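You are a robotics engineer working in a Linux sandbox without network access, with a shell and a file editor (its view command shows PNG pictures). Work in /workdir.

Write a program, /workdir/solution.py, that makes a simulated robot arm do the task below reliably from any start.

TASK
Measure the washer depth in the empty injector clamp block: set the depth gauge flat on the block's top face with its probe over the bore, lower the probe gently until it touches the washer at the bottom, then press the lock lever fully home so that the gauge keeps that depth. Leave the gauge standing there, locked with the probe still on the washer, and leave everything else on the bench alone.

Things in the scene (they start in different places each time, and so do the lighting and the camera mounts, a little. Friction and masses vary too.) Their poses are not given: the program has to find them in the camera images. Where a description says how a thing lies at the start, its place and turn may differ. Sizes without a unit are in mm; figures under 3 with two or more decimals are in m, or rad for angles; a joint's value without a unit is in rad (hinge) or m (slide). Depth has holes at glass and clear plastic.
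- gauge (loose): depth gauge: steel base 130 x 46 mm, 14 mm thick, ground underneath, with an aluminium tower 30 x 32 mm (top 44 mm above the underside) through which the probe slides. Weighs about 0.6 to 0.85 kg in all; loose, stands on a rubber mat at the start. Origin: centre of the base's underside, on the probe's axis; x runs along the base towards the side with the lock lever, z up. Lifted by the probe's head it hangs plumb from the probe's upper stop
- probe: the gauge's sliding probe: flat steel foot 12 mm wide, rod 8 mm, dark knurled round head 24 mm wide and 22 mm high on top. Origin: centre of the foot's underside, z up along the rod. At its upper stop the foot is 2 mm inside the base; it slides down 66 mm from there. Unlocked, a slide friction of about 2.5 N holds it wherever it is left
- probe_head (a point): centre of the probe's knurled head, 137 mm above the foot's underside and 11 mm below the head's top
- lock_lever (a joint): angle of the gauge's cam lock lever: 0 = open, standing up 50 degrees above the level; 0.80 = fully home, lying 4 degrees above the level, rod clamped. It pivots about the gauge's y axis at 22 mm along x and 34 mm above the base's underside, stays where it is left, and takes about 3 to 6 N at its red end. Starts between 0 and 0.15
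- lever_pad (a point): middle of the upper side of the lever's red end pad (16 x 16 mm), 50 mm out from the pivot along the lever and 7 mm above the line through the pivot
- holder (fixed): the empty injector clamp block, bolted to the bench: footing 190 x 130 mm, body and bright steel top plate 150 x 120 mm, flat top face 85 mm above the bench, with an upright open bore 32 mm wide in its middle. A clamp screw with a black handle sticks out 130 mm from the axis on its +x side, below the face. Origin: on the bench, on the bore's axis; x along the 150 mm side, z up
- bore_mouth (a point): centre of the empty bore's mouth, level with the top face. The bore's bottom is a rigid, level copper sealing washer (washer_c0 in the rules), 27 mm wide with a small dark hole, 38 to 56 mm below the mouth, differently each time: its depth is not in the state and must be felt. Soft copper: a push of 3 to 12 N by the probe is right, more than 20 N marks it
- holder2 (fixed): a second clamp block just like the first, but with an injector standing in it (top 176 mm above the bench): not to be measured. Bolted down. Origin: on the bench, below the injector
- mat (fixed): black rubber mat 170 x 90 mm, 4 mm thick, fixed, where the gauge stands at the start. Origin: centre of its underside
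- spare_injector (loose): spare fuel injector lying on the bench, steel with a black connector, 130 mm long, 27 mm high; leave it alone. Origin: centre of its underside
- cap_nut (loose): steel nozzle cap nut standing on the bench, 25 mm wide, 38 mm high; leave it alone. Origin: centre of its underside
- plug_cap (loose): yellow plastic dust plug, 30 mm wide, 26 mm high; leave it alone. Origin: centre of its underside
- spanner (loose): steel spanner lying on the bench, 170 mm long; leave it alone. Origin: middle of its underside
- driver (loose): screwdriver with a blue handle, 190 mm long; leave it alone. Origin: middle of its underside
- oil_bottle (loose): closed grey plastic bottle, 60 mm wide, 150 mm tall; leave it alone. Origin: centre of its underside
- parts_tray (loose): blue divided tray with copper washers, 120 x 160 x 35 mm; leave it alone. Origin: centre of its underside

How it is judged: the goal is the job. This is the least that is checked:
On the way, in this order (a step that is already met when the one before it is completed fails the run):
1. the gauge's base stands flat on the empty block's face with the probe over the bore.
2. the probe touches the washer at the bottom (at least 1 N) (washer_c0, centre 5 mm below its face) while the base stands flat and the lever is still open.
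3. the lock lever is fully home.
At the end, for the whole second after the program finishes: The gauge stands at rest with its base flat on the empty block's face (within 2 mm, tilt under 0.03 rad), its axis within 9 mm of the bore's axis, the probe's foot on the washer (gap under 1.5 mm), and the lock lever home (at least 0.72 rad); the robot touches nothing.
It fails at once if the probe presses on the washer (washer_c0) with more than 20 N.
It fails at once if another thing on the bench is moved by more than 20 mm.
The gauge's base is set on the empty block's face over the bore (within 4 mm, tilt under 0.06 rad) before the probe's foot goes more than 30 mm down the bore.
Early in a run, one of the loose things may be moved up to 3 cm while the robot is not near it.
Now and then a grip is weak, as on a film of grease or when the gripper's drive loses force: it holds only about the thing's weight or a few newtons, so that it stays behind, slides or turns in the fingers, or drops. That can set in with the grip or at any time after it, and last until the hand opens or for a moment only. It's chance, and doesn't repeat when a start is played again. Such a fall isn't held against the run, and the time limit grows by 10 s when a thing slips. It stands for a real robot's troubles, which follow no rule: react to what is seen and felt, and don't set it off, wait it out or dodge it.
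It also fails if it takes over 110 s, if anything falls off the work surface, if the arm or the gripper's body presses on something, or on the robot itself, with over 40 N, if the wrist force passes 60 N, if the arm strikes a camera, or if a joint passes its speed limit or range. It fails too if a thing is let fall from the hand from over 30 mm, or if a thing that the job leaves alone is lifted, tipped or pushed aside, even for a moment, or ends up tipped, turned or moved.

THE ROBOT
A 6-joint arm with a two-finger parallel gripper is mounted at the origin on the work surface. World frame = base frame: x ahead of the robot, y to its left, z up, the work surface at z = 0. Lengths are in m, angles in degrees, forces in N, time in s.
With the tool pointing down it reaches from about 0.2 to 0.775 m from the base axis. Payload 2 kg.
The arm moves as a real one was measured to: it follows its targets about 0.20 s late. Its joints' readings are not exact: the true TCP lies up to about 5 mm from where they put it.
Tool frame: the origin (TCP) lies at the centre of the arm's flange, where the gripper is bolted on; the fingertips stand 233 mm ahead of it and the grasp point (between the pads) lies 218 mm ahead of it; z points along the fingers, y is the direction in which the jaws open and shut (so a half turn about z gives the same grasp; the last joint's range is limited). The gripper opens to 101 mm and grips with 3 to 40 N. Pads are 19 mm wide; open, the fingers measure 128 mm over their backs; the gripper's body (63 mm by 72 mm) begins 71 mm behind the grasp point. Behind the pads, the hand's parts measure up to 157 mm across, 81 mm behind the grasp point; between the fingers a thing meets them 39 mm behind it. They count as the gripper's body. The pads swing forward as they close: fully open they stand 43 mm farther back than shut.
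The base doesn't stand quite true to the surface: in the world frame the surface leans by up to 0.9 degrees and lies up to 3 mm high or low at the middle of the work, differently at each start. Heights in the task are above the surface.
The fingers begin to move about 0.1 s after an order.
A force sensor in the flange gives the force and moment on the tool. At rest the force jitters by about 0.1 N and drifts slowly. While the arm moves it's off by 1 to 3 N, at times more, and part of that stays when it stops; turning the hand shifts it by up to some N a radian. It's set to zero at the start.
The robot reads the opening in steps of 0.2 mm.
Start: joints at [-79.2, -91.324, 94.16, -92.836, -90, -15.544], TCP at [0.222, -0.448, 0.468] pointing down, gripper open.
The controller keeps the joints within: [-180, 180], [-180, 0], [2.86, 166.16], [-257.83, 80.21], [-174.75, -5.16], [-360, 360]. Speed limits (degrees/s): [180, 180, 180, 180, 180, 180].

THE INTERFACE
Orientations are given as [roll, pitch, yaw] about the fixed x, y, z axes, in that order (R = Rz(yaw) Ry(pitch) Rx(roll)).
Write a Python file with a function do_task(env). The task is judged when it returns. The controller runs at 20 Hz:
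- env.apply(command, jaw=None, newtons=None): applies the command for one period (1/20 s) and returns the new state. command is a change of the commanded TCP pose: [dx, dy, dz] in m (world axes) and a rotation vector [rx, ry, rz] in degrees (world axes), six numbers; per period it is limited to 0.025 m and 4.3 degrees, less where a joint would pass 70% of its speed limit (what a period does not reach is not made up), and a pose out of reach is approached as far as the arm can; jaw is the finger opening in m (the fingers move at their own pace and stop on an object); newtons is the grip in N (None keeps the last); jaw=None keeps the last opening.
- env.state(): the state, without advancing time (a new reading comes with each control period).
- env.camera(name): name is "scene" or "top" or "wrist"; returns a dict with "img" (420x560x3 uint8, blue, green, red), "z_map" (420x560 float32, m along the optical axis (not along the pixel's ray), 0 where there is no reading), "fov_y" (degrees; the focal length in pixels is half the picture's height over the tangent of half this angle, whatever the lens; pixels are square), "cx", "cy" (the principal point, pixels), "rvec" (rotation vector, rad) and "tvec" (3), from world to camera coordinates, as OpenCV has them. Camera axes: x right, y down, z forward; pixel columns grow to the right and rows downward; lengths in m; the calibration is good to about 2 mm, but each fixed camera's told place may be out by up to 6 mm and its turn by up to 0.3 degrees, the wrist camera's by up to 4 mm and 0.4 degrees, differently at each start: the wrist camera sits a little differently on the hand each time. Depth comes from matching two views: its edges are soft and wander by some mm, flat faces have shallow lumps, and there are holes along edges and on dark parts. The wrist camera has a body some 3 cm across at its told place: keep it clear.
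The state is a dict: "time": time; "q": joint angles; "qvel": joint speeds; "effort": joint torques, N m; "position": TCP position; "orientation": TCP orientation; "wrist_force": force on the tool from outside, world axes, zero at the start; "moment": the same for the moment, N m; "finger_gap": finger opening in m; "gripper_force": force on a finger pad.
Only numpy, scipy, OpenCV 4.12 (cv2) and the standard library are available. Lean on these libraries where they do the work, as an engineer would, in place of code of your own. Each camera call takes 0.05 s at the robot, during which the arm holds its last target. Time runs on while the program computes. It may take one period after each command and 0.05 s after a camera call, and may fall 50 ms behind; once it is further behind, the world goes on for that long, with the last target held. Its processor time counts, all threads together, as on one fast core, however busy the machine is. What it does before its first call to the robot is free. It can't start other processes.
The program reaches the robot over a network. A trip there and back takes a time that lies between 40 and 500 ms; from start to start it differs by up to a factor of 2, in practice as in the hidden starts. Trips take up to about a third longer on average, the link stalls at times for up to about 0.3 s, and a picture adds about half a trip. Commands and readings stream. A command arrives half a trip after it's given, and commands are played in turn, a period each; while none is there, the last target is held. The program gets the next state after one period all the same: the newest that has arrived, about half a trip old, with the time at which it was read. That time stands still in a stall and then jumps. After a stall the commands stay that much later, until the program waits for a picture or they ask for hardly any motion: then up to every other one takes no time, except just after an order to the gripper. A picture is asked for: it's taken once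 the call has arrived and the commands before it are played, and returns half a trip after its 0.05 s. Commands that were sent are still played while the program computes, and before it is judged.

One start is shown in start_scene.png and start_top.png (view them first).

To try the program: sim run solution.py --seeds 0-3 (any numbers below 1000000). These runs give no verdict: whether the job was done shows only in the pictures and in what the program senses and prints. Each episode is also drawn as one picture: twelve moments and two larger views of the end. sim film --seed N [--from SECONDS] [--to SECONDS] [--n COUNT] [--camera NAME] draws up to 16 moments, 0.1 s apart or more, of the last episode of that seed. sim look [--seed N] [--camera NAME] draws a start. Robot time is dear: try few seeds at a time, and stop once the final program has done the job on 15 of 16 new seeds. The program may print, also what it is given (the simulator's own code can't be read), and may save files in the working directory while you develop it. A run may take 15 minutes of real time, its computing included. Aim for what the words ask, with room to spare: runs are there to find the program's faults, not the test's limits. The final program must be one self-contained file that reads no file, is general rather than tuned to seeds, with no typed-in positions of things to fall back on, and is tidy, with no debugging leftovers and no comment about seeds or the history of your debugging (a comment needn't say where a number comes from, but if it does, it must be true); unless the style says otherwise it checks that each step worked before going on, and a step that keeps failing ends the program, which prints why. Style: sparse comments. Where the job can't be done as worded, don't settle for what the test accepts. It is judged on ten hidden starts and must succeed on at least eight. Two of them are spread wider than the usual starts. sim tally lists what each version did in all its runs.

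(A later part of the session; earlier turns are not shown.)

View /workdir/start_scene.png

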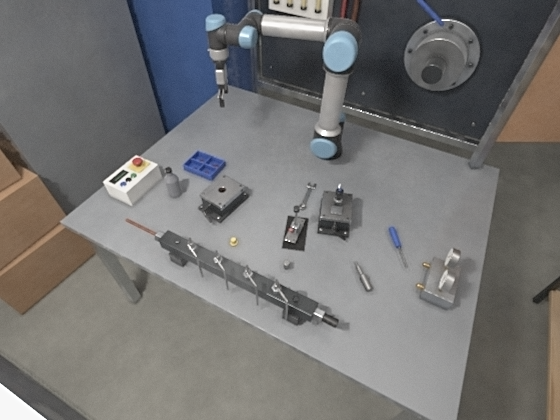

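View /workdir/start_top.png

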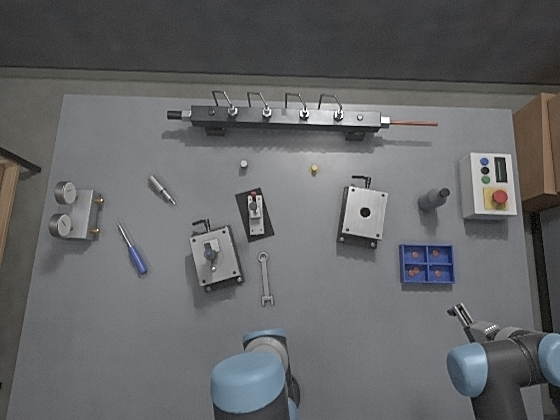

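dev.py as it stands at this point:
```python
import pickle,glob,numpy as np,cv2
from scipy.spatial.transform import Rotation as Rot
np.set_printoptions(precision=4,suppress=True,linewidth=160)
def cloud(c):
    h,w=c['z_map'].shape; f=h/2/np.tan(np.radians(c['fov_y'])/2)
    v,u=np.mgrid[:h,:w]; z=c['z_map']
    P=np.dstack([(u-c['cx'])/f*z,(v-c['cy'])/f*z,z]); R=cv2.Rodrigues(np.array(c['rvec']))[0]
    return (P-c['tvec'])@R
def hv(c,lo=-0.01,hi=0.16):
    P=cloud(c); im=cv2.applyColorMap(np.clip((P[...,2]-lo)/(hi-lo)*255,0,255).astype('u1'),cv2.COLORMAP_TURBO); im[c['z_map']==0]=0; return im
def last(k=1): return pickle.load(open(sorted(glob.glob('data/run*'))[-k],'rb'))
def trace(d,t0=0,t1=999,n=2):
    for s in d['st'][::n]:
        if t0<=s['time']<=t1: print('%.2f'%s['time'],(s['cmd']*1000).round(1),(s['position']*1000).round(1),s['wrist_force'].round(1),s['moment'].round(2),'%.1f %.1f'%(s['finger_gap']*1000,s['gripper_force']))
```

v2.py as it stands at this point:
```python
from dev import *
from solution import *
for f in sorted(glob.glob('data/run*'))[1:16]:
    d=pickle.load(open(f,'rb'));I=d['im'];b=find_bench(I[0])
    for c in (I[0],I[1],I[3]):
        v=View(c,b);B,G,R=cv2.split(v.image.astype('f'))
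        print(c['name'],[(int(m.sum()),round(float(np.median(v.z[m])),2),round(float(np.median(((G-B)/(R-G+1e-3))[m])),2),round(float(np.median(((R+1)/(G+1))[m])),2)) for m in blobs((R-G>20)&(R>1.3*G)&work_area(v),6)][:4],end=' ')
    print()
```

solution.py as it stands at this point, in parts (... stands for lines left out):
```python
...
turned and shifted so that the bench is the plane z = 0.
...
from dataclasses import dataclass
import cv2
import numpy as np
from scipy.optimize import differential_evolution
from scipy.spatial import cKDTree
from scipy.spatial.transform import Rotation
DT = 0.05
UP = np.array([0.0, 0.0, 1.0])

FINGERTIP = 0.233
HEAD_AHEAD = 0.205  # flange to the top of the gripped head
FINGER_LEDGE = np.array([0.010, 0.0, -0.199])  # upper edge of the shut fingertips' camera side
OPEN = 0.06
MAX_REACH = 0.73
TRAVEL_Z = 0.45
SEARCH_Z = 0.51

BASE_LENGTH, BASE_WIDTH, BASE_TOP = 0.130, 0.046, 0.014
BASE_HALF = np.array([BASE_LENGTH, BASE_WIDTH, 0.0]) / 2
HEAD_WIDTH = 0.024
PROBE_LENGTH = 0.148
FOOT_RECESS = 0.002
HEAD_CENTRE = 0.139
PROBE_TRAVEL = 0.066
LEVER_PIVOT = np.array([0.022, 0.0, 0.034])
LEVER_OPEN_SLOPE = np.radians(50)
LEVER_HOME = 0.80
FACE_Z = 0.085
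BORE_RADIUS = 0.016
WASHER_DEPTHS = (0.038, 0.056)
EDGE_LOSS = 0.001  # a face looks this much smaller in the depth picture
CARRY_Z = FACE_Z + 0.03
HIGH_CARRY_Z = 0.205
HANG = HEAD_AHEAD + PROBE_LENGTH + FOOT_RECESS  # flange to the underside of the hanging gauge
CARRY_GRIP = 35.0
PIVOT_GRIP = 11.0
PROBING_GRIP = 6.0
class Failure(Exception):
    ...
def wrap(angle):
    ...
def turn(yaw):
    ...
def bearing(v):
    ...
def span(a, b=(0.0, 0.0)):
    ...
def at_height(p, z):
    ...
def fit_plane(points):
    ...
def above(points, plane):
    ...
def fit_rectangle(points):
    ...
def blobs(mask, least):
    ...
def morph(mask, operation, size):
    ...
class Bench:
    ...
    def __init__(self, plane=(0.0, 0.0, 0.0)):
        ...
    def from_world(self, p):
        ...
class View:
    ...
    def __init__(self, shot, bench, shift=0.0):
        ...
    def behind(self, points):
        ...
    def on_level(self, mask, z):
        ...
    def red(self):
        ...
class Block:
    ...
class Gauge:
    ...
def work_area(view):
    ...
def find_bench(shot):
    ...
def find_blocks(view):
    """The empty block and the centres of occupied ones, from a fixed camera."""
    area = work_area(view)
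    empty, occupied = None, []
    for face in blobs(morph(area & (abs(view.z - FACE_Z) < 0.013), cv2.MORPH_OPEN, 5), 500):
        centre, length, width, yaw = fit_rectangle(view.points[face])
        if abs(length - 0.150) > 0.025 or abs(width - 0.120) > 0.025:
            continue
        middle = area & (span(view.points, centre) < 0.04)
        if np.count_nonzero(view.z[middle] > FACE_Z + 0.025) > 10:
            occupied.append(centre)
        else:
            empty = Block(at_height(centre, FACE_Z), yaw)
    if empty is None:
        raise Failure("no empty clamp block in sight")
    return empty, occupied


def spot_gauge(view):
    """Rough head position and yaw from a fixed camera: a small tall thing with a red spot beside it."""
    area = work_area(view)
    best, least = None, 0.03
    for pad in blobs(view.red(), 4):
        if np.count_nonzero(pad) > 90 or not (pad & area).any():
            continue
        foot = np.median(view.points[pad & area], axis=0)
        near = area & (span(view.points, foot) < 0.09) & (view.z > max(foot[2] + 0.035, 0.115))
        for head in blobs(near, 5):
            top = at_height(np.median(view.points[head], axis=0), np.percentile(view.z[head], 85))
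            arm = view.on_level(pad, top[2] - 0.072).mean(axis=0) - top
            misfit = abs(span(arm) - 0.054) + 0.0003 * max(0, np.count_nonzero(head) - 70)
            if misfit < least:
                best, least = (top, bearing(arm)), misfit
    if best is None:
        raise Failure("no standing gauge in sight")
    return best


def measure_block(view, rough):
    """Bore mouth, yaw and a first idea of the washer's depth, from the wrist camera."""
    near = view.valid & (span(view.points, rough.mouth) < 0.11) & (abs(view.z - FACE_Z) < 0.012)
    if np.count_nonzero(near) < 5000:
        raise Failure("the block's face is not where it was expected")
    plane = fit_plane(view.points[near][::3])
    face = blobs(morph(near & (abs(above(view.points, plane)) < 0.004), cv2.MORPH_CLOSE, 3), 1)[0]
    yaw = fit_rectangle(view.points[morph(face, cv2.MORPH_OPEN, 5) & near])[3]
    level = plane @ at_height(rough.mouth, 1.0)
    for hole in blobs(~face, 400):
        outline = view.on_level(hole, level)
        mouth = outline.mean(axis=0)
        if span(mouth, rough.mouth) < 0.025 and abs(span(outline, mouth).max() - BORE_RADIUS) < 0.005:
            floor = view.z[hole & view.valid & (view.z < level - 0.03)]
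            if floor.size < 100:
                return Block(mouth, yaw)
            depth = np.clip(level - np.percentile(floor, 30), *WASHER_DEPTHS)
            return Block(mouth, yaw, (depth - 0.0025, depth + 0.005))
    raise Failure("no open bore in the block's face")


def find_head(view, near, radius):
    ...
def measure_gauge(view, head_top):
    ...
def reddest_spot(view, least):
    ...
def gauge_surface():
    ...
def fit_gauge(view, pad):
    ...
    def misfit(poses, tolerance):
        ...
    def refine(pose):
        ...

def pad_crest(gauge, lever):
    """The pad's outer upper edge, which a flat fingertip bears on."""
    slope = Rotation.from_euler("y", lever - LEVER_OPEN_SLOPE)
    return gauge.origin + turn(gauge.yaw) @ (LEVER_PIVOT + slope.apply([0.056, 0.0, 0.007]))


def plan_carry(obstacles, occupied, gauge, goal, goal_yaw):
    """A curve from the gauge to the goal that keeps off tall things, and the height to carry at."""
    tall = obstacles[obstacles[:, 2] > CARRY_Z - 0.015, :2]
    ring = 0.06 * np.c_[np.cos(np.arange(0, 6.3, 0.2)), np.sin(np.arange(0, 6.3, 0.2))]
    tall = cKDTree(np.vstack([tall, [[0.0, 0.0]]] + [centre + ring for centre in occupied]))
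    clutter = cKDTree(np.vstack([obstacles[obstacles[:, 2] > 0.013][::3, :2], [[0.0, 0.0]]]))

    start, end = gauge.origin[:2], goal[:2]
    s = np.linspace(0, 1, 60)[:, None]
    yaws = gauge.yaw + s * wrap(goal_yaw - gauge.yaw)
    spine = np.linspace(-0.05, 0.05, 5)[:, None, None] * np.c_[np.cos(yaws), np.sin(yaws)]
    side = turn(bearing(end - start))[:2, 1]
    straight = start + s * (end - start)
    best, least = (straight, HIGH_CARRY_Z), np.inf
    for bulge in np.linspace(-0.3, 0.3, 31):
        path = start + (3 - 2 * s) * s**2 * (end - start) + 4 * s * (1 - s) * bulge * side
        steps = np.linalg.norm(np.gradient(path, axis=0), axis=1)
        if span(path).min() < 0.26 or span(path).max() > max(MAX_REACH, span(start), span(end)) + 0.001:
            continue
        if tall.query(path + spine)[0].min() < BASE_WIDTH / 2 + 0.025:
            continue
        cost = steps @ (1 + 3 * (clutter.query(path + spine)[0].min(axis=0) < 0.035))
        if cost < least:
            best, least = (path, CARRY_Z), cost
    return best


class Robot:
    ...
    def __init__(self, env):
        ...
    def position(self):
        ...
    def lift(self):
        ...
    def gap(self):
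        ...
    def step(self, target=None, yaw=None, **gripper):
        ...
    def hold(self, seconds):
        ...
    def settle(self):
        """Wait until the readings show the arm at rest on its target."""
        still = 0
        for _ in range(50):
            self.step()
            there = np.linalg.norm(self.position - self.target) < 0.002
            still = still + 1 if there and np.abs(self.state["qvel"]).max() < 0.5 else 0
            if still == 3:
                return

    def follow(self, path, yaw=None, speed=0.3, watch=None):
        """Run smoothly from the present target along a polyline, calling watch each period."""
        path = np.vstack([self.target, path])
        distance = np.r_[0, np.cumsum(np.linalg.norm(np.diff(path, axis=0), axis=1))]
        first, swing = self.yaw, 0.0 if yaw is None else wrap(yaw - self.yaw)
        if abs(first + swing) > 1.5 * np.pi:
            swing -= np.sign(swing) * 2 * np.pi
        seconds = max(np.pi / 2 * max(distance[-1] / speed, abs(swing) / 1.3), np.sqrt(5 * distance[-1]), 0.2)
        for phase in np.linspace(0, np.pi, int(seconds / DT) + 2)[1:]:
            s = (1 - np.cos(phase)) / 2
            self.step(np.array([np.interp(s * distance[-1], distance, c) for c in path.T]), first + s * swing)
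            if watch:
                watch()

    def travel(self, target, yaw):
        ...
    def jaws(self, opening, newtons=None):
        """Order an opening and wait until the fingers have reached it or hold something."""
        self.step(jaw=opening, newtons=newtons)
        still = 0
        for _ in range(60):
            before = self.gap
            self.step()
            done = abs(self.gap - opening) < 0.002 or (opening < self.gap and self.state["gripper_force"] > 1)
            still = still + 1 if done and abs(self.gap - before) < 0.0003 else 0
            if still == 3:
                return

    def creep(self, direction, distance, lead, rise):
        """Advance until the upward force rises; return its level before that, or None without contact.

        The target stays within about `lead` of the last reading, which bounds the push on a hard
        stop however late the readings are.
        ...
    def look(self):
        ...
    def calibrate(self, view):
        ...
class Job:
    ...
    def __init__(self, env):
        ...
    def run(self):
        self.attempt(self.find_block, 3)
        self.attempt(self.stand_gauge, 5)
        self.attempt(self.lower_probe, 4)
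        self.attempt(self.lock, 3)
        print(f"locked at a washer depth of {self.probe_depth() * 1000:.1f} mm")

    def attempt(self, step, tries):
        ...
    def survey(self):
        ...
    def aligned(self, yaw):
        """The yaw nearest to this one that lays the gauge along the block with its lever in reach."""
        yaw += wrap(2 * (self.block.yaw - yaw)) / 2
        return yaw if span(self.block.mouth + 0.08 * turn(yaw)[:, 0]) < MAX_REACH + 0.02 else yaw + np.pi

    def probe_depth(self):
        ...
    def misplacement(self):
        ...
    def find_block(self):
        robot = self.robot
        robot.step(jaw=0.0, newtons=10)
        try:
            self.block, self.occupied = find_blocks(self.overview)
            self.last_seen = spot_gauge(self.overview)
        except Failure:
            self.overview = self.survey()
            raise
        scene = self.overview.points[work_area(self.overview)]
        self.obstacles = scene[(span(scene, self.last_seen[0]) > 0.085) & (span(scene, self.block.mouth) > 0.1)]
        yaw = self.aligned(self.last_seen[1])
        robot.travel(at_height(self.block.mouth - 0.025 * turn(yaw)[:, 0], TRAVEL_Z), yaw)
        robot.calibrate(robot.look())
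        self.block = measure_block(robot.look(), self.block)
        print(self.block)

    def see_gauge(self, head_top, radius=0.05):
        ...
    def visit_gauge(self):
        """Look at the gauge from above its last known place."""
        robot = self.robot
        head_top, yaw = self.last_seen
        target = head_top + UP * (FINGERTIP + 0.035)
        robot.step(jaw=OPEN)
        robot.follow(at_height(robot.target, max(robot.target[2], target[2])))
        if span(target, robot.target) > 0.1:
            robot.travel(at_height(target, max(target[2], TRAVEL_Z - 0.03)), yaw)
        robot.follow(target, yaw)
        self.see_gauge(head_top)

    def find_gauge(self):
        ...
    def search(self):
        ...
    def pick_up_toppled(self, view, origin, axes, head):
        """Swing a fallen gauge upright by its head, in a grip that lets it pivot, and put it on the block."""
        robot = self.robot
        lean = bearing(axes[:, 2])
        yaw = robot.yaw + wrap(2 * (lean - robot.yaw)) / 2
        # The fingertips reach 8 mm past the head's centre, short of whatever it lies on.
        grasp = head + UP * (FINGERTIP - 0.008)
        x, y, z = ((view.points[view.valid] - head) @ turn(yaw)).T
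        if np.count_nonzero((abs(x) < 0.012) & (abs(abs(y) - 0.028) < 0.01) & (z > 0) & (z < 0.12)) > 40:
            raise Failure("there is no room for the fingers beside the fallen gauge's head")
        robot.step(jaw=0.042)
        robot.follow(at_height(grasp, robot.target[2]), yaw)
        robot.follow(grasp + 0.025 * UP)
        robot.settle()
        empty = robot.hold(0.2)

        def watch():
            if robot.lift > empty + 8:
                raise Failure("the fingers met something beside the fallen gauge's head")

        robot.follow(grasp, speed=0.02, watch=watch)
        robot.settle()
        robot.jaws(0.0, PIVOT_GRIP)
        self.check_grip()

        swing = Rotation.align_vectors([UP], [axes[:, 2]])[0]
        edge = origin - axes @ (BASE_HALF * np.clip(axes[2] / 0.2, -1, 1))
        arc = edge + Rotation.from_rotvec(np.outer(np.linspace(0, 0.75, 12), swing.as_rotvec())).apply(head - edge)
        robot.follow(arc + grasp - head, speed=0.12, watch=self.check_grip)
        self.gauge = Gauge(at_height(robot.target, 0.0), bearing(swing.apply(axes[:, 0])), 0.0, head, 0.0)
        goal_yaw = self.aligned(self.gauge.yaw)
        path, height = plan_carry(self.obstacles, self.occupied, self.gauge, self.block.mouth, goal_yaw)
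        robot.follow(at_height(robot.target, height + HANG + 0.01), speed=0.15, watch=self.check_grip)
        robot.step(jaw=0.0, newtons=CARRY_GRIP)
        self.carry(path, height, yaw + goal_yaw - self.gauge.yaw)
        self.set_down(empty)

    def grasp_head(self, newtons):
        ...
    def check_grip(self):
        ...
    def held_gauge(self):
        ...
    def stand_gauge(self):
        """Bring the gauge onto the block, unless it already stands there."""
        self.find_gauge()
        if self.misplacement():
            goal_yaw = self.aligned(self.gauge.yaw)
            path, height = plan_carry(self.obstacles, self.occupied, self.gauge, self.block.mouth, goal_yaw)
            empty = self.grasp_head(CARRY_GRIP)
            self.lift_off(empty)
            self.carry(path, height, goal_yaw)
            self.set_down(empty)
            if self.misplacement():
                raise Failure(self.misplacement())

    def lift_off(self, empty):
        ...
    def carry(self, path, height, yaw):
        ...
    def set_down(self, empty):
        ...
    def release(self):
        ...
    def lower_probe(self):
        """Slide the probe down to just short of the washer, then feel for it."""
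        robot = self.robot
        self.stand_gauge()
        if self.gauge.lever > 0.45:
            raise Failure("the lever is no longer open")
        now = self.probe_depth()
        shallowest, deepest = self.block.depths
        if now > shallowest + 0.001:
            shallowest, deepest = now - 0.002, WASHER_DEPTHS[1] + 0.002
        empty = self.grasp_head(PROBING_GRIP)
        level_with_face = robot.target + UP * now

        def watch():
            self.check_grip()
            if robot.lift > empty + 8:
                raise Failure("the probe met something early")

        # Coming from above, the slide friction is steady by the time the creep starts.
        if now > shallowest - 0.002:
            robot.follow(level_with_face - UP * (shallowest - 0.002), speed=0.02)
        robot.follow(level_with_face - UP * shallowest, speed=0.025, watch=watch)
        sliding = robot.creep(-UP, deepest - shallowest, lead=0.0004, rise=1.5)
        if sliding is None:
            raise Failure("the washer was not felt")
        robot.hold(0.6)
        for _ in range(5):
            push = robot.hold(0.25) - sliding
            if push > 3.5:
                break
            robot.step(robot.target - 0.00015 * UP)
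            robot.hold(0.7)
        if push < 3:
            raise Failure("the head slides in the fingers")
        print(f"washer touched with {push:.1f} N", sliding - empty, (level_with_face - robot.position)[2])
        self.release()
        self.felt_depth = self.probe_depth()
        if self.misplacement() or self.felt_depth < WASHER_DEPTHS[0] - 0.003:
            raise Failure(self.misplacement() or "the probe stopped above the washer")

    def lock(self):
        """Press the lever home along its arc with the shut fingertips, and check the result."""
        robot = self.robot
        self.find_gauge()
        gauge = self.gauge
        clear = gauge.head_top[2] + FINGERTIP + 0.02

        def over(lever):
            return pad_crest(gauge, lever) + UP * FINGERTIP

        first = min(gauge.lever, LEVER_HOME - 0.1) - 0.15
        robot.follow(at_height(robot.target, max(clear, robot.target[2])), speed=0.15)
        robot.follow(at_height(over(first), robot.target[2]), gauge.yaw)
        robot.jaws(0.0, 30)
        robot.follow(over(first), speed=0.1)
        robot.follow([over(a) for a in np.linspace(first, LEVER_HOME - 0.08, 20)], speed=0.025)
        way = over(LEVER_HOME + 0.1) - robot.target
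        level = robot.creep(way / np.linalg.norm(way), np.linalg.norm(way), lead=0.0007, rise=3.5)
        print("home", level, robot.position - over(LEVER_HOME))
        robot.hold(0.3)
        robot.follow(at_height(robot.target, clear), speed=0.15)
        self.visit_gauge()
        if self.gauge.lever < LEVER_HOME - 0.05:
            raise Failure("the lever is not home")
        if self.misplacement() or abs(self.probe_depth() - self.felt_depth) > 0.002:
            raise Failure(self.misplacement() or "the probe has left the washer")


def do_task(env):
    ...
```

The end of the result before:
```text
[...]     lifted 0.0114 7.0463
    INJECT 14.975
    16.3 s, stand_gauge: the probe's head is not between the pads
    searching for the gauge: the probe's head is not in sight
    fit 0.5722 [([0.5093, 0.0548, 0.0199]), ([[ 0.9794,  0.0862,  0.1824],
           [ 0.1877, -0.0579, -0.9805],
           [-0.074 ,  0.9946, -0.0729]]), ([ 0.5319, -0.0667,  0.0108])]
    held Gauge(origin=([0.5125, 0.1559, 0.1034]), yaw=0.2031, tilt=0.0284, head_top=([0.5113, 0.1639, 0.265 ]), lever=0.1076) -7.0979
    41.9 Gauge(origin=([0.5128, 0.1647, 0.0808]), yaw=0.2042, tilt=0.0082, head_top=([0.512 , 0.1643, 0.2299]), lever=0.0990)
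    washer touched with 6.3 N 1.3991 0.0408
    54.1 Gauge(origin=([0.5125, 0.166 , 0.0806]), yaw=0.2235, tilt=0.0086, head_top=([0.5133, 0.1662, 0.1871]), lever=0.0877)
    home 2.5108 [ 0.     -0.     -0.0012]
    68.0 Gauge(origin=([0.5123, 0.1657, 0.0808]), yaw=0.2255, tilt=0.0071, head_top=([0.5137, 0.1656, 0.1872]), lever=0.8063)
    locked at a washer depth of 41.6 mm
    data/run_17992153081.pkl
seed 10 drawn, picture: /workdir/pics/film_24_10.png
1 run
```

```bash
cd /workdir; python3 - <<'E'
import re
s=open('solution.py').read()
def rep(a,b):
    global s
    assert s.count(a)==1,a
    s=s.replace(a,b)
def between(a,b,new):
    global s
    i=s.index(a);j=s.index(b,i);s=s[:i]+new+s[j:]
s=re.sub(r'\n *print\(("cal"|"fit"|"lifted"|"held"|"home"|self\.block\)|round\().*','',s)
rep('''print(f"washer touched with {push:.1f} N", sliding - empty, (level_with_face - robot.position)[2])''','''print(f"washer touched with {push:.1f} N")''')
rep('''        level = robot.creep(way''','''        robot.creep(way''')
rep('''        print(f"locked at a washer depth of {self.probe_depth() * 1000:.1f} mm")
''','''        print(f"locked at a depth of {self.probe_depth() * 1000:.1f} mm, lever at {self.gauge.lever:.2f} rad, "
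              f"{span(self.gauge.origin, self.block.mouth) * 1000:.1f} mm off the bore's axis")
''')
rep('''            occupied.append(centre)
        else:
''','''            occupied.append(centre)
        elif np.percentile(view.image[middle], 4) < 0.65 * np.median(view.image[face]):
''')
rep('''    """The empty block and the centres of occupied ones, from a fixed camera."""''','''    """The empty block, known by its dark bore, and the centres of occupied ones, from a fixed camera."""''')
between('''    """Rough head position and yaw''','''        near = area & (span(view.points, foot)''','''    """Rough head top and yaw from a fixed camera, or None: a small tall thing with a red spot beside it."""
    area = work_area(view)
    best, least = None, 0.03
    for pad in blobs(view.red() & area & (view.z > 0.025), 4):
        foot = np.median(view.points[pad], axis=0)
''')
rep('''    if best is None:
        raise Failure("no standing gauge in sight")
''','')
rep("            self.last_seen = spot_gauge(self.overview)\n        except","        except")
between("        scene = self.overview.points","        robot.travel(at_height(self.block.mouth - 0.025",'''        scene = self.overview.points[work_area(self.overview)]
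        self.obstacles = scene[span(scene, self.block.mouth) > 0.1]
        self.last_seen = spot_gauge(self.overview)
        yaw = self.aligned(self.last_seen[1] if self.last_seen else 0.0)
''')
rep('''            goal_yaw = self.aligned(self.gauge.yaw)
            path, height = plan_carry(self.obstacles, self.occupied, self.gauge, self.block.mouth, goal_yaw)
            empty''','''            self.obstacles = self.obstacles[span(self.obstacles, self.gauge.origin) > 0.085]
            goal_yaw = self.aligned(self.gauge.yaw)
            path, height = plan_carry(self.obstacles, self.occupied, self.gauge.origin, self.gauge.yaw,
                                      self.block.mouth, goal_yaw)
            empty''')
rep('''        self.gauge = Gauge(at_height(robot.target, 0.0), bearing(swing.apply(axes[:, 0])), 0.0, head, 0.0)
        goal_yaw = self.aligned(self.gauge.yaw)
        path, height = plan_carry(self.obstacles, self.occupied, self.gauge, self.block.mouth, goal_yaw)
''','''        hanging_yaw = bearing(swing.apply(axes[:, 0]))
        goal_yaw = self.aligned(hanging_yaw)
        path, height = plan_carry(self.obstacles, self.occupied, robot.target, hanging_yaw, self.block.mouth, goal_yaw)
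''')
rep("yaw + goal_yaw - self.gauge.yaw","yaw + goal_yaw - hanging_yaw")
rep("def plan_carry(obstacles, occupied, gauge, goal, goal_yaw)","def plan_carry(obstacles, occupied, start, yaw, goal, goal_yaw)")
rep('''A curve from the gauge to the goal that keeps off tall things, and the height to carry at."""''','''A curve for the gauge that keeps off tall things and, if it can, low ones; and the height to carry at."""''')
rep("gauge.origin[:2], goal[:2]","start[:2], goal[:2]")
rep("gauge.yaw + s * wrap(goal_yaw - gauge.yaw)","yaw + s * wrap(goal_yaw - yaw)")
rep("return yaw if span(self.block.mouth + 0.08 * turn(yaw)[:, 0]) < MAX_REACH + 0.02 else yaw + np.pi","return yaw if MIN_REACH < span(self.block.mouth + 0.08 * turn(yaw)[:, 0]) < MAX_REACH else yaw + np.pi")
rep("MAX_REACH = 0.73","MIN_REACH, MAX_REACH = 0.28, 0.74")
rep("span(path).min() < 0.26 or span(path).max() > max(MAX_REACH, span(start), span(end)) + 0.001","span(path[5:-5]).min() < MIN_REACH or span(path[5:-5]).max() > MAX_REACH")
rep("        seconds = max(np.pi / 2 * max(distance[-1] / speed, abs(swing) / 1.3), np","""        wrist_turn = abs(swing) + abs(bearing(path[-1]) - bearing(path[0]))
        seconds = max(np.pi / 2 * max(distance[-1] / speed, abs(swing) / 1.3, wrist_turn / 1.9), np""")
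rep("wrist_turn / 1.9), np.sqrt(5 * distance[-1]), 0.2)","wrist_turn / 1.9),\n                      np.sqrt(5 * distance[-1]), 0.2)")
rep('''            if still == 3:
                return

    def follow''','''            if still == 3:
                return
        if np.linalg.norm(self.position - self.target) > 0.008 and np.abs(self.state["qvel"]).max() < 0.5:
            # The controller has cut the motion short and does not make it up.
            self.target = self.position
            self.attitude = Rotation.from_euler("xyz", self.state["orientation"], degrees=True)
            raise Failure("the arm did not reach its target")

    def follow''')
rep("max(target[2], TRAVEL_Z - 0.03)","max(target[2], TRAVEL_Z)")
rep("(depth - 0.0025, depth + 0.005)","(depth - 0.003, depth + 0.005)")
rep("if now > shallowest + 0.001:\n            shallowest, deepest = now - 0.002, WASHER_DEPTHS[1] + 0.002","repeat = now > shallowest - 0.003\n        if repeat:\n            shallowest, deepest = now - 0.002, WASHER_DEPTHS[1] + 0.002")
rep("if now > shallowest - 0.002:","if repeat:")
open('solution.py','w').write(s)
E
cat solution.py; awk 'length>120' solution.py
cat > v2.py <<'E'
from dev import *
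from solution import *
for f in sorted(glob.glob('data/run*'))[1:16]:
    d=pickle.load(open(f,'rb'));I=d['im'];b=find_bench(I[0]);v=View(I[0],b);B,o=find_blocks(v)
    m=work_area(v)&(span(v.points,B.mouth)<0.04)
    print(B.mouth,len(o),spot_gauge(v),np.percentile(v.image[m],4)/np.median(v.image[m]))
E
python3 v2.py
```

```text
"""Stand the depth gauge on the empty clamp block, feel the washer with its probe, and lock it.

Lengths are in m, angles in rad, forces in N. Poses are in the bench frame: the world frame
turned and shifted so that the bench is the plane z = 0.
"""
from dataclasses import dataclass

import cv2
import numpy as np
from scipy.optimize import differential_evolution
from scipy.spatial import cKDTree
from scipy.spatial.transform import Rotation

DT = 0.05
UP = np.array([0.0, 0.0, 1.0])

FINGERTIP = 0.233
HEAD_AHEAD = 0.205  # flange to the top of the gripped head
FINGER_LEDGE = np.array([0.010, 0.0, -0.199])  # upper edge of the shut fingertips' camera side
OPEN = 0.06
MIN_REACH, MAX_REACH = 0.28, 0.74
TRAVEL_Z = 0.45
SEARCH_Z = 0.51

BASE_LENGTH, BASE_WIDTH, BASE_TOP = 0.130, 0.046, 0.014
BASE_HALF = np.array([BASE_LENGTH, BASE_WIDTH, 0.0]) / 2
HEAD_WIDTH = 0.024
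PROBE_LENGTH = 0.148
FOOT_RECESS = 0.002
HEAD_CENTRE = 0.139
PROBE_TRAVEL = 0.066
LEVER_PIVOT = np.array([0.022, 0.0, 0.034])
LEVER_OPEN_SLOPE = np.radians(50)
LEVER_HOME = 0.80
FACE_Z = 0.085
BORE_RADIUS = 0.016
WASHER_DEPTHS = (0.038, 0.056)
EDGE_LOSS = 0.001  # a face looks this much smaller in the depth picture

CARRY_Z = FACE_Z + 0.03
HIGH_CARRY_Z = 0.205
HANG = HEAD_AHEAD + PROBE_LENGTH + FOOT_RECESS  # flange to the underside of the hanging gauge
CARRY_GRIP = 35.0
PIVOT_GRIP = 11.0
PROBING_GRIP = 6.0


class Failure(Exception):
    """A step did not work."""


def wrap(angle):
    return (angle + np.pi) % (2 * np.pi) - np.pi


def turn(yaw):
    return Rotation.from_euler("z", yaw).as_matrix()


def bearing(v):
    return np.arctan2(v[1], v[0])


def span(a, b=(0.0, 0.0)):
    """Horizontal distance."""
    return np.hypot(a[..., 0] - b[0], a[..., 1] - b[1])


def at_height(p, z):
    return np.array([p[0], p[1], z])


def fit_plane(points):
    """Coefficients of z = a x + b y + c, with outliers trimmed."""
    design = np.c_[points[:, :2], np.ones(len(points))]
    keep = np.ones(len(points), bool)
    for _ in range(4):
        plane = np.linalg.lstsq(design[keep], points[keep, 2], rcond=None)[0]
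        error = points[:, 2] - design @ plane
        keep = abs(error) < 2 * error[keep].std() + 0.0003
    return plane


def above(points, plane):
    return points[..., 2] - points[..., :2] @ plane[:2] - plane[2]


def fit_rectangle(points):
    """Centre, length, width and the long side's direction."""
    centre, (a, b), angle = cv2.minAreaRect((points[:, :2] * 1000).astype(np.float32))
    return np.array(centre) / 1000, max(a, b) / 1000, min(a, b) / 1000, np.radians(angle + 90 * (a < b))


def blobs(mask, least):
    """Connected regions of at least so many pixels, largest first."""
    _, labels, stats, _ = cv2.connectedComponentsWithStats(mask.astype(np.uint8))
    areas = stats[1:, cv2.CC_STAT_AREA]
    return [labels == i + 1 for i in np.argsort(-areas) if areas[i] >= least]


def morph(mask, operation, size):
    return cv2.morphologyEx(mask.astype(np.uint8), operation, np.ones((size, size), np.uint8)) > 0


class Bench:
    """The bench frame."""

    def __init__(self, plane=(0.0, 0.0, 0.0)):
        self.axes = Rotation.align_vectors([[-plane[0], -plane[1], 1.0]], [UP])[0]
        self.origin = plane[2] * UP

    def from_world(self, p):
        return self.axes.apply(p - self.origin, inverse=True)


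class View:
    """A picture and its point cloud."""

    def __init__(self, shot, bench, shift=0.0):
        self.image, self.depth = shot["img"], shot["z_map"]
        focal = self.depth.shape[0] / 2 / np.tan(np.radians(shot["fov_y"]) / 2)
        lens = np.array([[focal, 0, shot["cx"]], [0, focal, shot["cy"]], [0, 0, 1]])
        to_camera = cv2.Rodrigues(np.asarray(shot["rvec"], float))[0]
        self.to_pixels = lens @ to_camera @ bench.axes.as_matrix()
        self.eye = bench.from_world(-to_camera.T @ np.asarray(shot["tvec"], float)) + shift
        v, u = np.indices(self.depth.shape)
        self.rays = np.dstack([u, v, np.ones_like(u)]) @ np.linalg.inv(self.to_pixels).T
        self.valid = self.depth > 0
        self.points = self.eye + self.rays * self.depth[..., None]
        self.z = self.points[..., 2]

    def behind(self, points):
        """How far each point lies behind the surface seen there; infinite without a reading."""
        u, v, depth = np.moveaxis((points - self.eye) @ self.to_pixels.T, -1, 0)
        rows, columns = self.depth.shape
        seen = self.depth[np.rint(v / depth).astype(int).clip(0, rows - 1),
                          np.rint(u / depth).astype(int).clip(0, columns - 1)]
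        return np.where(seen > 0, depth - seen, np.inf)

    def on_level(self, mask, z):
        """Where the masked pixels' rays meet the level z."""
        rays = self.rays[mask]
        return self.eye + rays * ((z - self.eye[2]) / rays[:, 2:])

    def red(self):
        blue, green, red = cv2.split(self.image.astype(np.float32))
        return (red - green > 20) & (red > 1.3 * green) & (green - blue < 0.25 * (red - green) + 3)


@dataclass
class Block:
    mouth: np.ndarray
    yaw: float
    depths: tuple = (WASHER_DEPTHS[0] - 0.002, WASHER_DEPTHS[1] + 0.002)


@dataclass
class Gauge:
    origin: np.ndarray
    yaw: float
    tilt: float
    head_top: np.ndarray
    lever: float


def work_area(view):
    radius = span(view.points)
    return view.valid & (radius > 0.22) & (radius < 0.85) & (view.points[..., 0] > 0.1) & (view.z < 0.26)


def find_bench(shot):
    view = View(shot, Bench())
    flat = work_area(view) & (abs(view.z) < 0.025) & (abs(view.points[..., 1]) < 0.5)
    return Bench(fit_plane(view.points[flat][::5]))


def find_blocks(view):
    """The empty block, known by its dark bore, and the centres of occupied ones, from a fixed camera."""
    area = work_area(view)
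    empty, occupied = None, []
    for face in blobs(morph(area & (abs(view.z - FACE_Z) < 0.013), cv2.MORPH_OPEN, 5), 500):
        centre, length, width, yaw = fit_rectangle(view.points[face])
        if abs(length - 0.150) > 0.025 or abs(width - 0.120) > 0.025:
            continue
        middle = area & (span(view.points, centre) < 0.04)
        if np.count_nonzero(view.z[middle] > FACE_Z + 0.025) > 10:
            occupied.append(centre)
        elif np.percentile(view.image[middle], 4) < 0.65 * np.median(view.image[face]):
            empty = Block(at_height(centre, FACE_Z), yaw)
    if empty is None:
        raise Failure("no empty clamp block in sight")
    return empty, occupied


def spot_gauge(view):
    """Rough head top and yaw from a fixed camera, or None: a small tall thing with a red spot beside it."""
    area = work_area(view)
    best, least = None, 0.03
    for pad in blobs(view.red() & area & (view.z > 0.025), 4):
        foot = np.median(view.points[pad], axis=0)
        near = area & (span(view.points, foot) < 0.09) & (view.z > max(foot[2] + 0.035, 0.115))
        for head in blobs(near, 5):
            top = at_height(np.median(view.points[head], axis=0), np.percentile(view.z[head], 85))
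            arm = view.on_level(pad, top[2] - 0.072).mean(axis=0) - top
            misfit = abs(span(arm) - 0.054) + 0.0003 * max(0, np.count_nonzero(head) - 70)
            if misfit < least:
                best, least = (top, bearing(arm)), misfit
    return best


def measure_block(view, rough):
    """Bore mouth, yaw and a first idea of the washer's depth, from the wrist camera."""
    near = view.valid & (span(view.points, rough.mouth) < 0.11) & (abs(view.z - FACE_Z) < 0.012)
    if np.count_nonzero(near) < 5000:
        raise Failure("the block's face is not where it was expected")
    plane = fit_plane(view.points[near][::3])
    face = blobs(morph(near & (abs(above(view.points, plane)) < 0.004), cv2.MORPH_CLOSE, 3), 1)[0]
    yaw = fit_rectangle(view.points[morph(face, cv2.MORPH_OPEN, 5) & near])[3]
    level = plane @ at_height(rough.mouth, 1.0)
    for hole in blobs(~face, 400):
        outline = view.on_level(hole, level)
        mouth = outline.mean(axis=0)
        if span(mouth, rough.mouth) < 0.025 and abs(span(outline, mouth).max() - BORE_RADIUS) < 0.005:
            floor = view.z[hole & view.valid & (view.z < level - 0.03)]
            if floor.size < 100:
                return Block(mouth, yaw)
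            depth = np.clip(level - np.percentile(floor, 30), *WASHER_DEPTHS)
            return Block(mouth, yaw, (depth - 0.003, depth + 0.005))
    raise Failure("no open bore in the block's face")


def find_head(view, near, radius):
    """Centre of the head's top, within a radius of where it is expected."""
    zone = view.valid & (span(view.points, near) < radius) & (view.z < near[2] + 0.015) & (view.z > near[2] - 0.09)
    if np.count_nonzero(zone) > 200:
        level = np.median(np.sort(view.z[zone])[-400:])
        for top in blobs(morph(zone & (abs(view.z - level) < 0.003), cv2.MORPH_CLOSE, 3), 200):
            level = np.median(view.z[top & zone])
            disc = view.on_level(top, level)
            centre = disc.mean(axis=0)
            if abs(np.percentile(span(disc, centre), 95) - HEAD_WIDTH / 2) < 0.004:
                return centre
    raise Failure("the probe's head is not in sight")


def measure_gauge(view, head_top):
    """Pose of an upright gauge and its lever's angle, from the wrist camera."""
    beside = view.valid & (span(view.points, head_top) < 0.1) & (abs(view.z - head_top[2] + 0.06) < 0.07)
    pads = blobs(view.red() & beside, 100)
    if not pads:
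        raise Failure("the lever's red pad is not in sight")
    pad = np.median(view.points[pads[0]], axis=0)
    yaw = bearing(pad - head_top)

    local = (view.points - at_height(head_top, 0)) @ turn(yaw)
    x, y = local[..., 0], abs(local[..., 1])
    low = view.valid & (view.z < pad[2] - 0.015)
    seed = low & (abs(x) > 0.025) & (abs(x) < 0.058) & (y < 0.019)
    if np.count_nonzero(seed) < 300:
        raise Failure("the gauge's base is not in sight")
    seed &= abs(view.z - np.percentile(view.z[seed], 35)) < 0.006
    plane = fit_plane(view.points[seed])
    for _ in range(2):
        top = low & (abs(x) < 0.08) & (y < 0.04) & (abs(above(view.points, plane)) < 0.003)
        top = morph(morph(top, cv2.MORPH_CLOSE, 3), cv2.MORPH_OPEN, 5) & top
        if np.count_nonzero(top) < 500:
            raise Failure("the gauge's base is not in sight")
        plane = fit_plane(view.points[top])
    centre, length, width, direction = fit_rectangle(view.points[top])
    if abs(width - BASE_WIDTH) > 0.007 or not 0.07 < length < BASE_LENGTH + 0.007:
        raise Failure("the gauge's base does not show its outline")
    yaw += wrap(2 * (direction - yaw)) / 2
    # The hand or the head may hide the far end, so the origin is measured from the lever's end.
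    centre = centre + turn(yaw)[:2, 0] * ((length - BASE_LENGTH) / 2 + EDGE_LOSS)
    origin = at_height(centre, plane @ at_height(centre, 1.0) - BASE_TOP)

    crest = np.percentile(view.z[pads[0]], 85) - origin[2] - LEVER_PIVOT[2]
    lever = LEVER_OPEN_SLOPE + np.arctan2(0.007, 0.056) - np.arcsin(np.clip(crest / np.hypot(0.007, 0.056), -1, 1))
    return Gauge(origin, yaw, np.arctan(np.hypot(*plane[:2])), head_top, lever)


def reddest_spot(view, least):
    """Centre of the reddest thing of the lever pad's size whose red-to-green ratio exceeds `least`."""
    best = None
    for spot in blobs(view.red() & work_area(view), 4):
        centre = np.median(view.points[spot], axis=0)
        _, green, red = view.image[spot].mean(axis=0)
        if red > least * green and 0.004 < span(view.on_level(spot, centre[2]), centre).max() < 0.018:
            best, least = centre, red / green
    return best


def gauge_surface():
    """Points and normals, part by part, on boxes that stand for the base, tower, rod and head."""
    random = np.random.default_rng(0)
    sizes = np.array([[BASE_LENGTH, BASE_WIDTH, BASE_TOP], [0.030, 0.032, 0.030],
                      [0.006, 0.006, 0.084], [0.020, 0.020, 0.022]])
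    points, normals = [], []
    for size, height in zip(sizes, (0.007, 0.029, 0.086, HEAD_CENTRE)):
        normal = np.eye(3)[random.choice(3, 60, p=1 / size / sum(1 / size))] * random.choice([-1, 1], (60, 1))
        inside = random.uniform(-1, 1, (60, 3)) * (size / 2 - EDGE_LOSS)
        points.append(np.where(normal != 0, normal * size / 2, inside) + height * UP)
        normals.append(normal)
    return np.array(points), np.array(normals)


def fit_gauge(view, pad):
    """Score, origin, axes and head centre of the gauge in whatever attitude, given where its red pad is."""
    surface, normals = gauge_surface()
    pad_on_gauge = np.array([0.055, 0.0, 0.072])

    def misfit(poses, tolerance):
        """Faces towards the camera should be seen, with open space around them.

        A pose is a rotation vector, the pad's offset from where it was seen, and the probe's slide.
        """
        axes = Rotation.from_rotvec(poses[:, :3]).inv().as_matrix()[:, None]
        slide = np.einsum("n,p,k->npk", poses[:, 6], [0, 0, 1, 1], UP)[:, :, None]
        points = (surface - slide - pad_on_gauge) @ axes + (pad + poses[:, 3:6])[:, None, None]
        outward = normals @ axes
        facing = np.sum(outward * (view.eye - points), axis=-1) > 0.05
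        behind = view.behind(points) / tolerance
        seen = np.sum(facing * (np.exp(-behind**2) - (behind < -1.5)), axis=2) / (facing.sum(axis=2) + 1)
        crowded = np.exp(-(view.behind(points + 0.012 * outward) / 0.005) ** 2) + 3 * (points[..., 2] < -0.012)
        return (crowded.mean(axis=2) - seen) @ [0.35, 0.2, 0.15, 0.3]

    # Upright, on either side, or leaning anyhow.
    families = [Rotation.from_euler("xz", [(roll, yaw) for yaw in range(0, 360, 4)], degrees=True)
                for roll in (0, 93, -93)] + [Rotation.random(5000, random_state=0)]
    guesses = []
    for family, count in zip(families, (1, 1, 1, 4)):
        poses = np.c_[family.as_rotvec(), np.zeros((len(family), 3)), np.full(len(family), 0.005)]
        guesses.extend(poses[np.argsort(misfit(poses, 0.012))[:count]])

    def refine(pose):
        reach = np.array([0.25] * 3 + [0.014] * 3)
        bounds = np.vstack([np.c_[pose[:6] - reach, pose[:6] + reach], [0.0, PROBE_TRAVEL]])
        return differential_evolution(lambda x: misfit(x.T, 0.005), bounds, x0=pose, popsize=8, maxiter=45, seed=0,
                                      polish=False, vectorized=True, updating="deferred")

    best = min(map(refine, guesses), key=lambda result: result.fun)
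    axes = Rotation.from_rotvec(best.x[:3]).as_matrix()
    origin = pad + best.x[3:6] - axes @ pad_on_gauge
    return -best.fun, origin, axes, origin + axes[:, 2] * (HEAD_CENTRE - best.x[6])


def pad_crest(gauge, lever):
    """The pad's outer upper edge, which a flat fingertip bears on."""
    slope = Rotation.from_euler("y", lever - LEVER_OPEN_SLOPE)
    return gauge.origin + turn(gauge.yaw) @ (LEVER_PIVOT + slope.apply([0.056, 0.0, 0.007]))


def plan_carry(obstacles, occupied, start, yaw, goal, goal_yaw):
    """A curve for the gauge that keeps off tall things and, if it can, low ones; and the height to carry at."""
< truncated lines 355-534 >
            except Failure as trouble:
                print(f"{self.robot.state['time']:.1f} s, {step.__name__}: {trouble}")
                self.gauge = None
        raise Failure(f"{step.__name__} failed {tries} times")

    def survey(self):
        """A new picture from above, with the arm out of the way."""
        robot = self.robot
        robot.follow(at_height(robot.target, SEARCH_Z))
        robot.travel(at_height(robot.home, SEARCH_Z), robot.yaw)
        robot.settle()
        return View(robot.env.camera("top"), robot.bench)

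    def aligned(self, yaw):
        """The yaw nearest to this one that lays the gauge along the block with its lever in reach."""
        yaw += wrap(2 * (self.block.yaw - yaw)) / 2
        return yaw if MIN_REACH < span(self.block.mouth + 0.08 * turn(yaw)[:, 0]) < MAX_REACH else yaw + np.pi

    def probe_depth(self):
        return PROBE_LENGTH - (self.gauge.head_top[2] - self.block.mouth[2])

    def misplacement(self):
        """What is wrong with the way the gauge stands on the block, if anything."""
        offset = self.gauge.origin - self.block.mouth
        if span(offset) > BORE_RADIUS / 2 - 0.002:
            return f"the gauge is {span(offset) * 1000:.0f} mm off the bore"
        if abs(offset[2]) > 0.003 or self.gauge.tilt > 0.04:
            return "the gauge does not stand flat on the block"
        return None

    def find_block(self):
        robot = self.robot
        robot.step(jaw=0.0, newtons=10)
        try:
            self.block, self.occupied = find_blocks(self.overview)
        except Failure:
            self.overview = self.survey()
            raise
        scene = self.overview.points[work_area(self.overview)]
        self.obstacles = scene[span(scene, self.block.mouth) > 0.1]
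        self.last_seen = spot_gauge(self.overview)
        yaw = self.aligned(self.last_seen[1] if self.last_seen else 0.0)
        robot.travel(at_height(self.block.mouth - 0.025 * turn(yaw)[:, 0], TRAVEL_Z), yaw)
        robot.calibrate(robot.look())
        self.block = measure_block(robot.look(), self.block)

    def see_gauge(self, head_top, radius=0.05):
        view = self.robot.look()
        self.gauge = measure_gauge(view, find_head(view, head_top, radius))
        self.last_seen = self.gauge.head_top, self.gauge.yaw

    def visit_gauge(self):
        """Look at the gauge from above its last known place."""
        robot = self.robot
        head_top, yaw = self.last_seen
        target = head_top + UP * (FINGERTIP + 0.035)
        robot.step(jaw=OPEN)
        robot.follow(at_height(robot.target, max(robot.target[2], target[2])))
        if span(target, robot.target) > 0.1:
            robot.travel(at_height(target, max(target[2], TRAVEL_Z)), yaw)
        robot.follow(target, yaw)
        self.see_gauge(head_top)

    def find_gauge(self):
        """Measure the gauge if its pose is in doubt, searching for it and righting it if need be."""
        if self.gauge:
            return
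        self.robot.jaws(OPEN)
        if self.last_seen:
            try:
                return self.visit_gauge()
            except Failure as trouble:
                print(f"searching for the gauge: {trouble}")
        self.last_seen = None
        view, origin, axes, head = self.search()
        if axes[2, 2] < np.cos(0.13):
            return self.pick_up_toppled(view, origin, axes, head)
        self.last_seen = head + UP * 0.011, bearing(axes[:, 0])
        self.visit_gauge()

    def search(self):
        """Find the gauge in any attitude, first below the hand and then anywhere on the bench."""
        robot = self.robot
        robot.follow(at_height(robot.position, SEARCH_Z))
        view = robot.look()
        pad = reddest_spot(view, 1.58)
        if pad is None:
            pad = reddest_spot(self.survey(), 1.3)
        for _ in range(2):
            if pad is None:
                break
            if span(pad, robot.target) < 0.12:
                score, *pose = fit_gauge(view, pad)
                if score > 0.3:
                    return view, *pose
            robot.travel(at_height(pad * min(1.0, MAX_REACH / span(pad)), SEARCH_Z), robot.yaw)
            view = robot.look()
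            pad = reddest_spot(view, 1.58)
        # Next time, look from the opposite side.
        robot.follow(robot.target, robot.yaw + np.pi)
        raise Failure("the gauge is not to be seen")

    def pick_up_toppled(self, view, origin, axes, head):
        """Swing a fallen gauge upright by its head, in a grip that lets it pivot, and put it on the block."""
        robot = self.robot
        lean = bearing(axes[:, 2])
        yaw = robot.yaw + wrap(2 * (lean - robot.yaw)) / 2
        # The fingertips reach 8 mm past the head's centre, short of whatever it lies on.
        grasp = head + UP * (FINGERTIP - 0.008)
        x, y, z = ((view.points[view.valid] - head) @ turn(yaw)).T
        if np.count_nonzero((abs(x) < 0.012) & (abs(abs(y) - 0.028) < 0.01) & (z > 0) & (z < 0.12)) > 40:
            raise Failure("there is no room for the fingers beside the fallen gauge's head")
        robot.step(jaw=0.042)
        robot.follow(at_height(grasp, robot.target[2]), yaw)
        robot.follow(grasp + 0.025 * UP)
        robot.settle()
        empty = robot.hold(0.2)

        def watch():
            if robot.lift > empty + 8:
                raise Failure("the fingers met something beside the fallen gauge's head")

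        robot.follow(grasp, speed=0.02, watch=watch)
        robot.settle()
        robot.jaws(0.0, PIVOT_GRIP)
        self.check_grip()

        swing = Rotation.align_vectors([UP], [axes[:, 2]])[0]
        edge = origin - axes @ (BASE_HALF * np.clip(axes[2] / 0.2, -1, 1))
        arc = edge + Rotation.from_rotvec(np.outer(np.linspace(0, 0.75, 12), swing.as_rotvec())).apply(head - edge)
        robot.follow(arc + grasp - head, speed=0.12, watch=self.check_grip)
        hanging_yaw = bearing(swing.apply(axes[:, 0]))
        goal_yaw = self.aligned(hanging_yaw)
        path, height = plan_carry(self.obstacles, self.occupied, robot.target, hanging_yaw, self.block.mouth, goal_yaw)
        robot.follow(at_height(robot.target, height + HANG + 0.01), speed=0.15, watch=self.check_grip)
        robot.step(jaw=0.0, newtons=CARRY_GRIP)
        self.carry(path, height, yaw + goal_yaw - hanging_yaw)
        self.set_down(empty)

    def grasp_head(self, newtons):
        """Grip the probe's head and return the upward force read with the hand still empty."""
        robot = self.robot
        grasp = self.gauge.head_top + UP * HEAD_AHEAD
        robot.follow([at_height(grasp, (robot.target[2] + grasp[2]) / 2), grasp], self.gauge.yaw, speed=0.12)
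        robot.settle()
        empty = robot.hold(0.2)
        robot.jaws(0.0, newtons)
        self.check_grip()
        return empty

    def check_grip(self):
        if self.robot.gap < HEAD_WIDTH - 0.007:
            raise Failure("the probe's head is not between the pads")

    def held_gauge(self):
        """The pose of the gauge in the hand, or None if it does not hang there upright."""
        view = self.robot.look()
        try:
            return measure_gauge(view, self.robot.target - UP * HEAD_AHEAD)
        except Failure:
            return None

    def stand_gauge(self):
        """Bring the gauge onto the block, unless it already stands there."""
        self.find_gauge()
        if self.misplacement():
            self.obstacles = self.obstacles[span(self.obstacles, self.gauge.origin) > 0.085]
            goal_yaw = self.aligned(self.gauge.yaw)
            path, height = plan_carry(self.obstacles, self.occupied, self.gauge.origin, self.gauge.yaw,
                                      self.block.mouth, goal_yaw)
            empty = self.grasp_head(CARRY_GRIP)
            self.lift_off(empty)
            self.carry(path, height, goal_yaw)
            self.set_down(empty)
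            if self.misplacement():
                raise Failure(self.misplacement())

    def lift_off(self, empty):
        """Raise the gauge a little, which also draws the probe up, and make sure that it came along."""
        robot, floor = self.robot, self.gauge.origin[2]
        robot.follow(at_height(robot.target, floor + HANG + 0.012), speed=0.06)
        held = self.held_gauge()
        self.check_grip()
        if empty - robot.hold(0.15) < 3.5:
            raise Failure("the gauge stayed behind")
        if held and held.origin[2] - floor < 0.008:
            robot.follow(robot.target - UP * max(0.0, held.origin[2] - floor - 0.001), speed=0.02)
            robot.settle()
            raise Failure("the gauge slides in the fingers")

    def carry(self, path, height, yaw):
        robot = self.robot
        self.last_seen = None
        robot.follow(at_height(robot.target, max(height + HANG, robot.target[2])), speed=0.2, watch=self.check_grip)
        path = path + robot.target[:2] - path[0]
        robot.follow(np.c_[path, np.full(len(path), robot.target[2])], yaw, watch=self.check_grip)
        robot.follow(at_height(robot.target, CARRY_Z + HANG), speed=0.2, watch=self.check_grip)
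        self.last_seen = robot.target - UP * HEAD_AHEAD, robot.yaw

    def set_down(self, empty):
        """Centre the hanging gauge on the bore by sight, lower it until the block bears it, and let go."""
        robot = self.robot
        held = self.held_gauge()
        self.check_grip()
        if held:
            shift = self.block.mouth - held.origin
            robot.follow([robot.target + at_height(shift, shift[2] / 4), robot.target + shift - 0.001 * UP],
                         speed=0.03, watch=self.check_grip)
        for _ in range(20):
            robot.settle()
            if robot.hold(0.15) > empty - 2 or robot.target[2] < self.block.mouth[2] + HANG - 0.004:
                break
            robot.follow(robot.target - 0.003 * UP)
        self.release()

    def release(self):
        robot = self.robot
        robot.jaws(OPEN)
        try:
            self.see_gauge(robot.target - UP * HEAD_AHEAD, radius=0.022)
        except Failure:
            self.visit_gauge()

    def lower_probe(self):
        """Slide the probe down to just short of the washer, then feel for it."""
        robot = self.robot
        self.stand_gauge()
        if self.gauge.lever > 0.45:
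            raise Failure("the lever is no longer open")
        now = self.probe_depth()
        shallowest, deepest = self.block.depths
        repeat = now > shallowest - 0.003
        if repeat:
            shallowest, deepest = now - 0.002, WASHER_DEPTHS[1] + 0.002
        empty = self.grasp_head(PROBING_GRIP)
        level_with_face = robot.target + UP * now

        def watch():
            self.check_grip()
            if robot.lift > empty + 8:
                raise Failure("the probe met something early")

        # Coming from above, the slide friction is steady by the time the creep starts.
        if repeat:
            robot.follow(level_with_face - UP * (shallowest - 0.002), speed=0.02)
        robot.follow(level_with_face - UP * shallowest, speed=0.025, watch=watch)
        sliding = robot.creep(-UP, deepest - shallowest, lead=0.0004, rise=1.5)
        if sliding is None:
            raise Failure("the washer was not felt")
        robot.hold(0.6)
        for _ in range(5):
            push = robot.hold(0.25) - sliding
            if push > 3.5:
                break
            robot.step(robot.target - 0.00015 * UP)
            robot.hold(0.7)
        if push < 3:
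            raise Failure("the head slides in the fingers")
        print(f"washer touched with {push:.1f} N")
        self.release()
        self.felt_depth = self.probe_depth()
        if self.misplacement() or self.felt_depth < WASHER_DEPTHS[0] - 0.003:
            raise Failure(self.misplacement() or "the probe stopped above the washer")

    def lock(self):
        """Press the lever home along its arc with the shut fingertips, and check the result."""
        robot = self.robot
        self.find_gauge()
        gauge = self.gauge
        clear = gauge.head_top[2] + FINGERTIP + 0.02

        def over(lever):
            return pad_crest(gauge, lever) + UP * FINGERTIP

        first = min(gauge.lever, LEVER_HOME - 0.1) - 0.15
        robot.follow(at_height(robot.target, max(clear, robot.target[2])), speed=0.15)
        robot.follow(at_height(over(first), robot.target[2]), gauge.yaw)
        robot.jaws(0.0, 30)
        robot.follow(over(first), speed=0.1)
        robot.follow([over(a) for a in np.linspace(first, LEVER_HOME - 0.08, 20)], speed=0.025)
        way = over(LEVER_HOME + 0.1) - robot.target
        robot.creep(way / np.linalg.norm(way), np.linalg.norm(way), lead=0.0007, rise=3.5)
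        robot.hold(0.3)
        robot.follow(at_height(robot.target, clear), speed=0.15)
        self.visit_gauge()
        if self.gauge.lever < LEVER_HOME - 0.05:
            raise Failure("the lever is not home")
        if self.misplacement() or abs(self.probe_depth() - self.felt_depth) > 0.002:
            raise Failure(self.misplacement() or "the probe has left the washer")


def do_task(env):
    try:
        Job(env).run()
    except Failure as trouble:
        print(f"giving up: {trouble}")
[ 0.5744 -0.2275  0.085 ] 1 (array([0.5166, 0.2518, 0.1515]), np.float64(0.20263621027433615)) 0.11510791366906475
[0.5493 0.2029 0.085 ] 1 (array([ 0.6486, -0.0329,  0.1502]), np.float64(0.12727938231480623)) 0.0
[ 0.4813 -0.0397  0.085 ] 1 (array([ 0.4697, -0.2037,  0.15  ]), np.float64(0.22456034517264037)) 0.12179487179487179
[ 0.3664 -0.2014  0.085 ] 1 (array([0.4449, 0.1669, 0.1517]), np.float64(-3.125903264920408)) 0.15862068965517243
[0.4889 0.0825 0.085 ] 1 (array([0.5977, 0.2473, 0.1496]), np.float64(0.4637769890669897)) 0.012048192771084338
[ 0.4325 -0.3648  0.085 ] 1 (array([ 0.6566, -0.0528,  0.1495]), np.float64(-0.13720377788634922)) 0.0
[0.6004 0.019  0.085 ] 1 (array([ 0.5142, -0.2332,  0.1495]), np.float64(0.5508906947482213)) 0.32
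[0.5109 0.3367 0.085 ] 1 (array([0.5456, 0.0807, 0.1478]), np.float64(-0.09649201213407456)) 0.16666666666666666
[ 0.6549 -0.0631  0.085 ] 1 (array([0.5387, 0.1433, 0.1482]), np.float64(-0.41313153714484696)) 0.07295454545454548
[0.5875 0.259  0.085 ] 1 (array([ 0.4919, -0.2829,  0.1512]), np.float64(0.19943422292491672)) 0.0035000000000000144
[0.5071 0.1647 0.085 ] 1 (array([ 0.5113, -0.0559,  0.1492]), np.float64(-0.22377641439237866)) 0.23404255319148937
[0.3694 0.3072 0.085 ] 1 (array([ 0.4233, -0.3266,  0.1503]), np.float64(-0.43388987087297043)) 0.07746478873239436
[0.5875 0.259  0.085 ] 1 (array([ 0.4919, -0.2829,  0.1512]), np.float64(0.19943422292491672)) 0.0035000000000000144
[0.5071 0.1647 0.085 ] 1 (array([ 0.5113, -0.0559,  0.1492]), np.float64(-0.22377641439237866)) 0.23404255319148937
[0.4889 0.0825 0.085 ] 1 (array([0.5977, 0.2473, 0.1496]), np.float64(0.4637769890669897)) 0.012048192771084338
```

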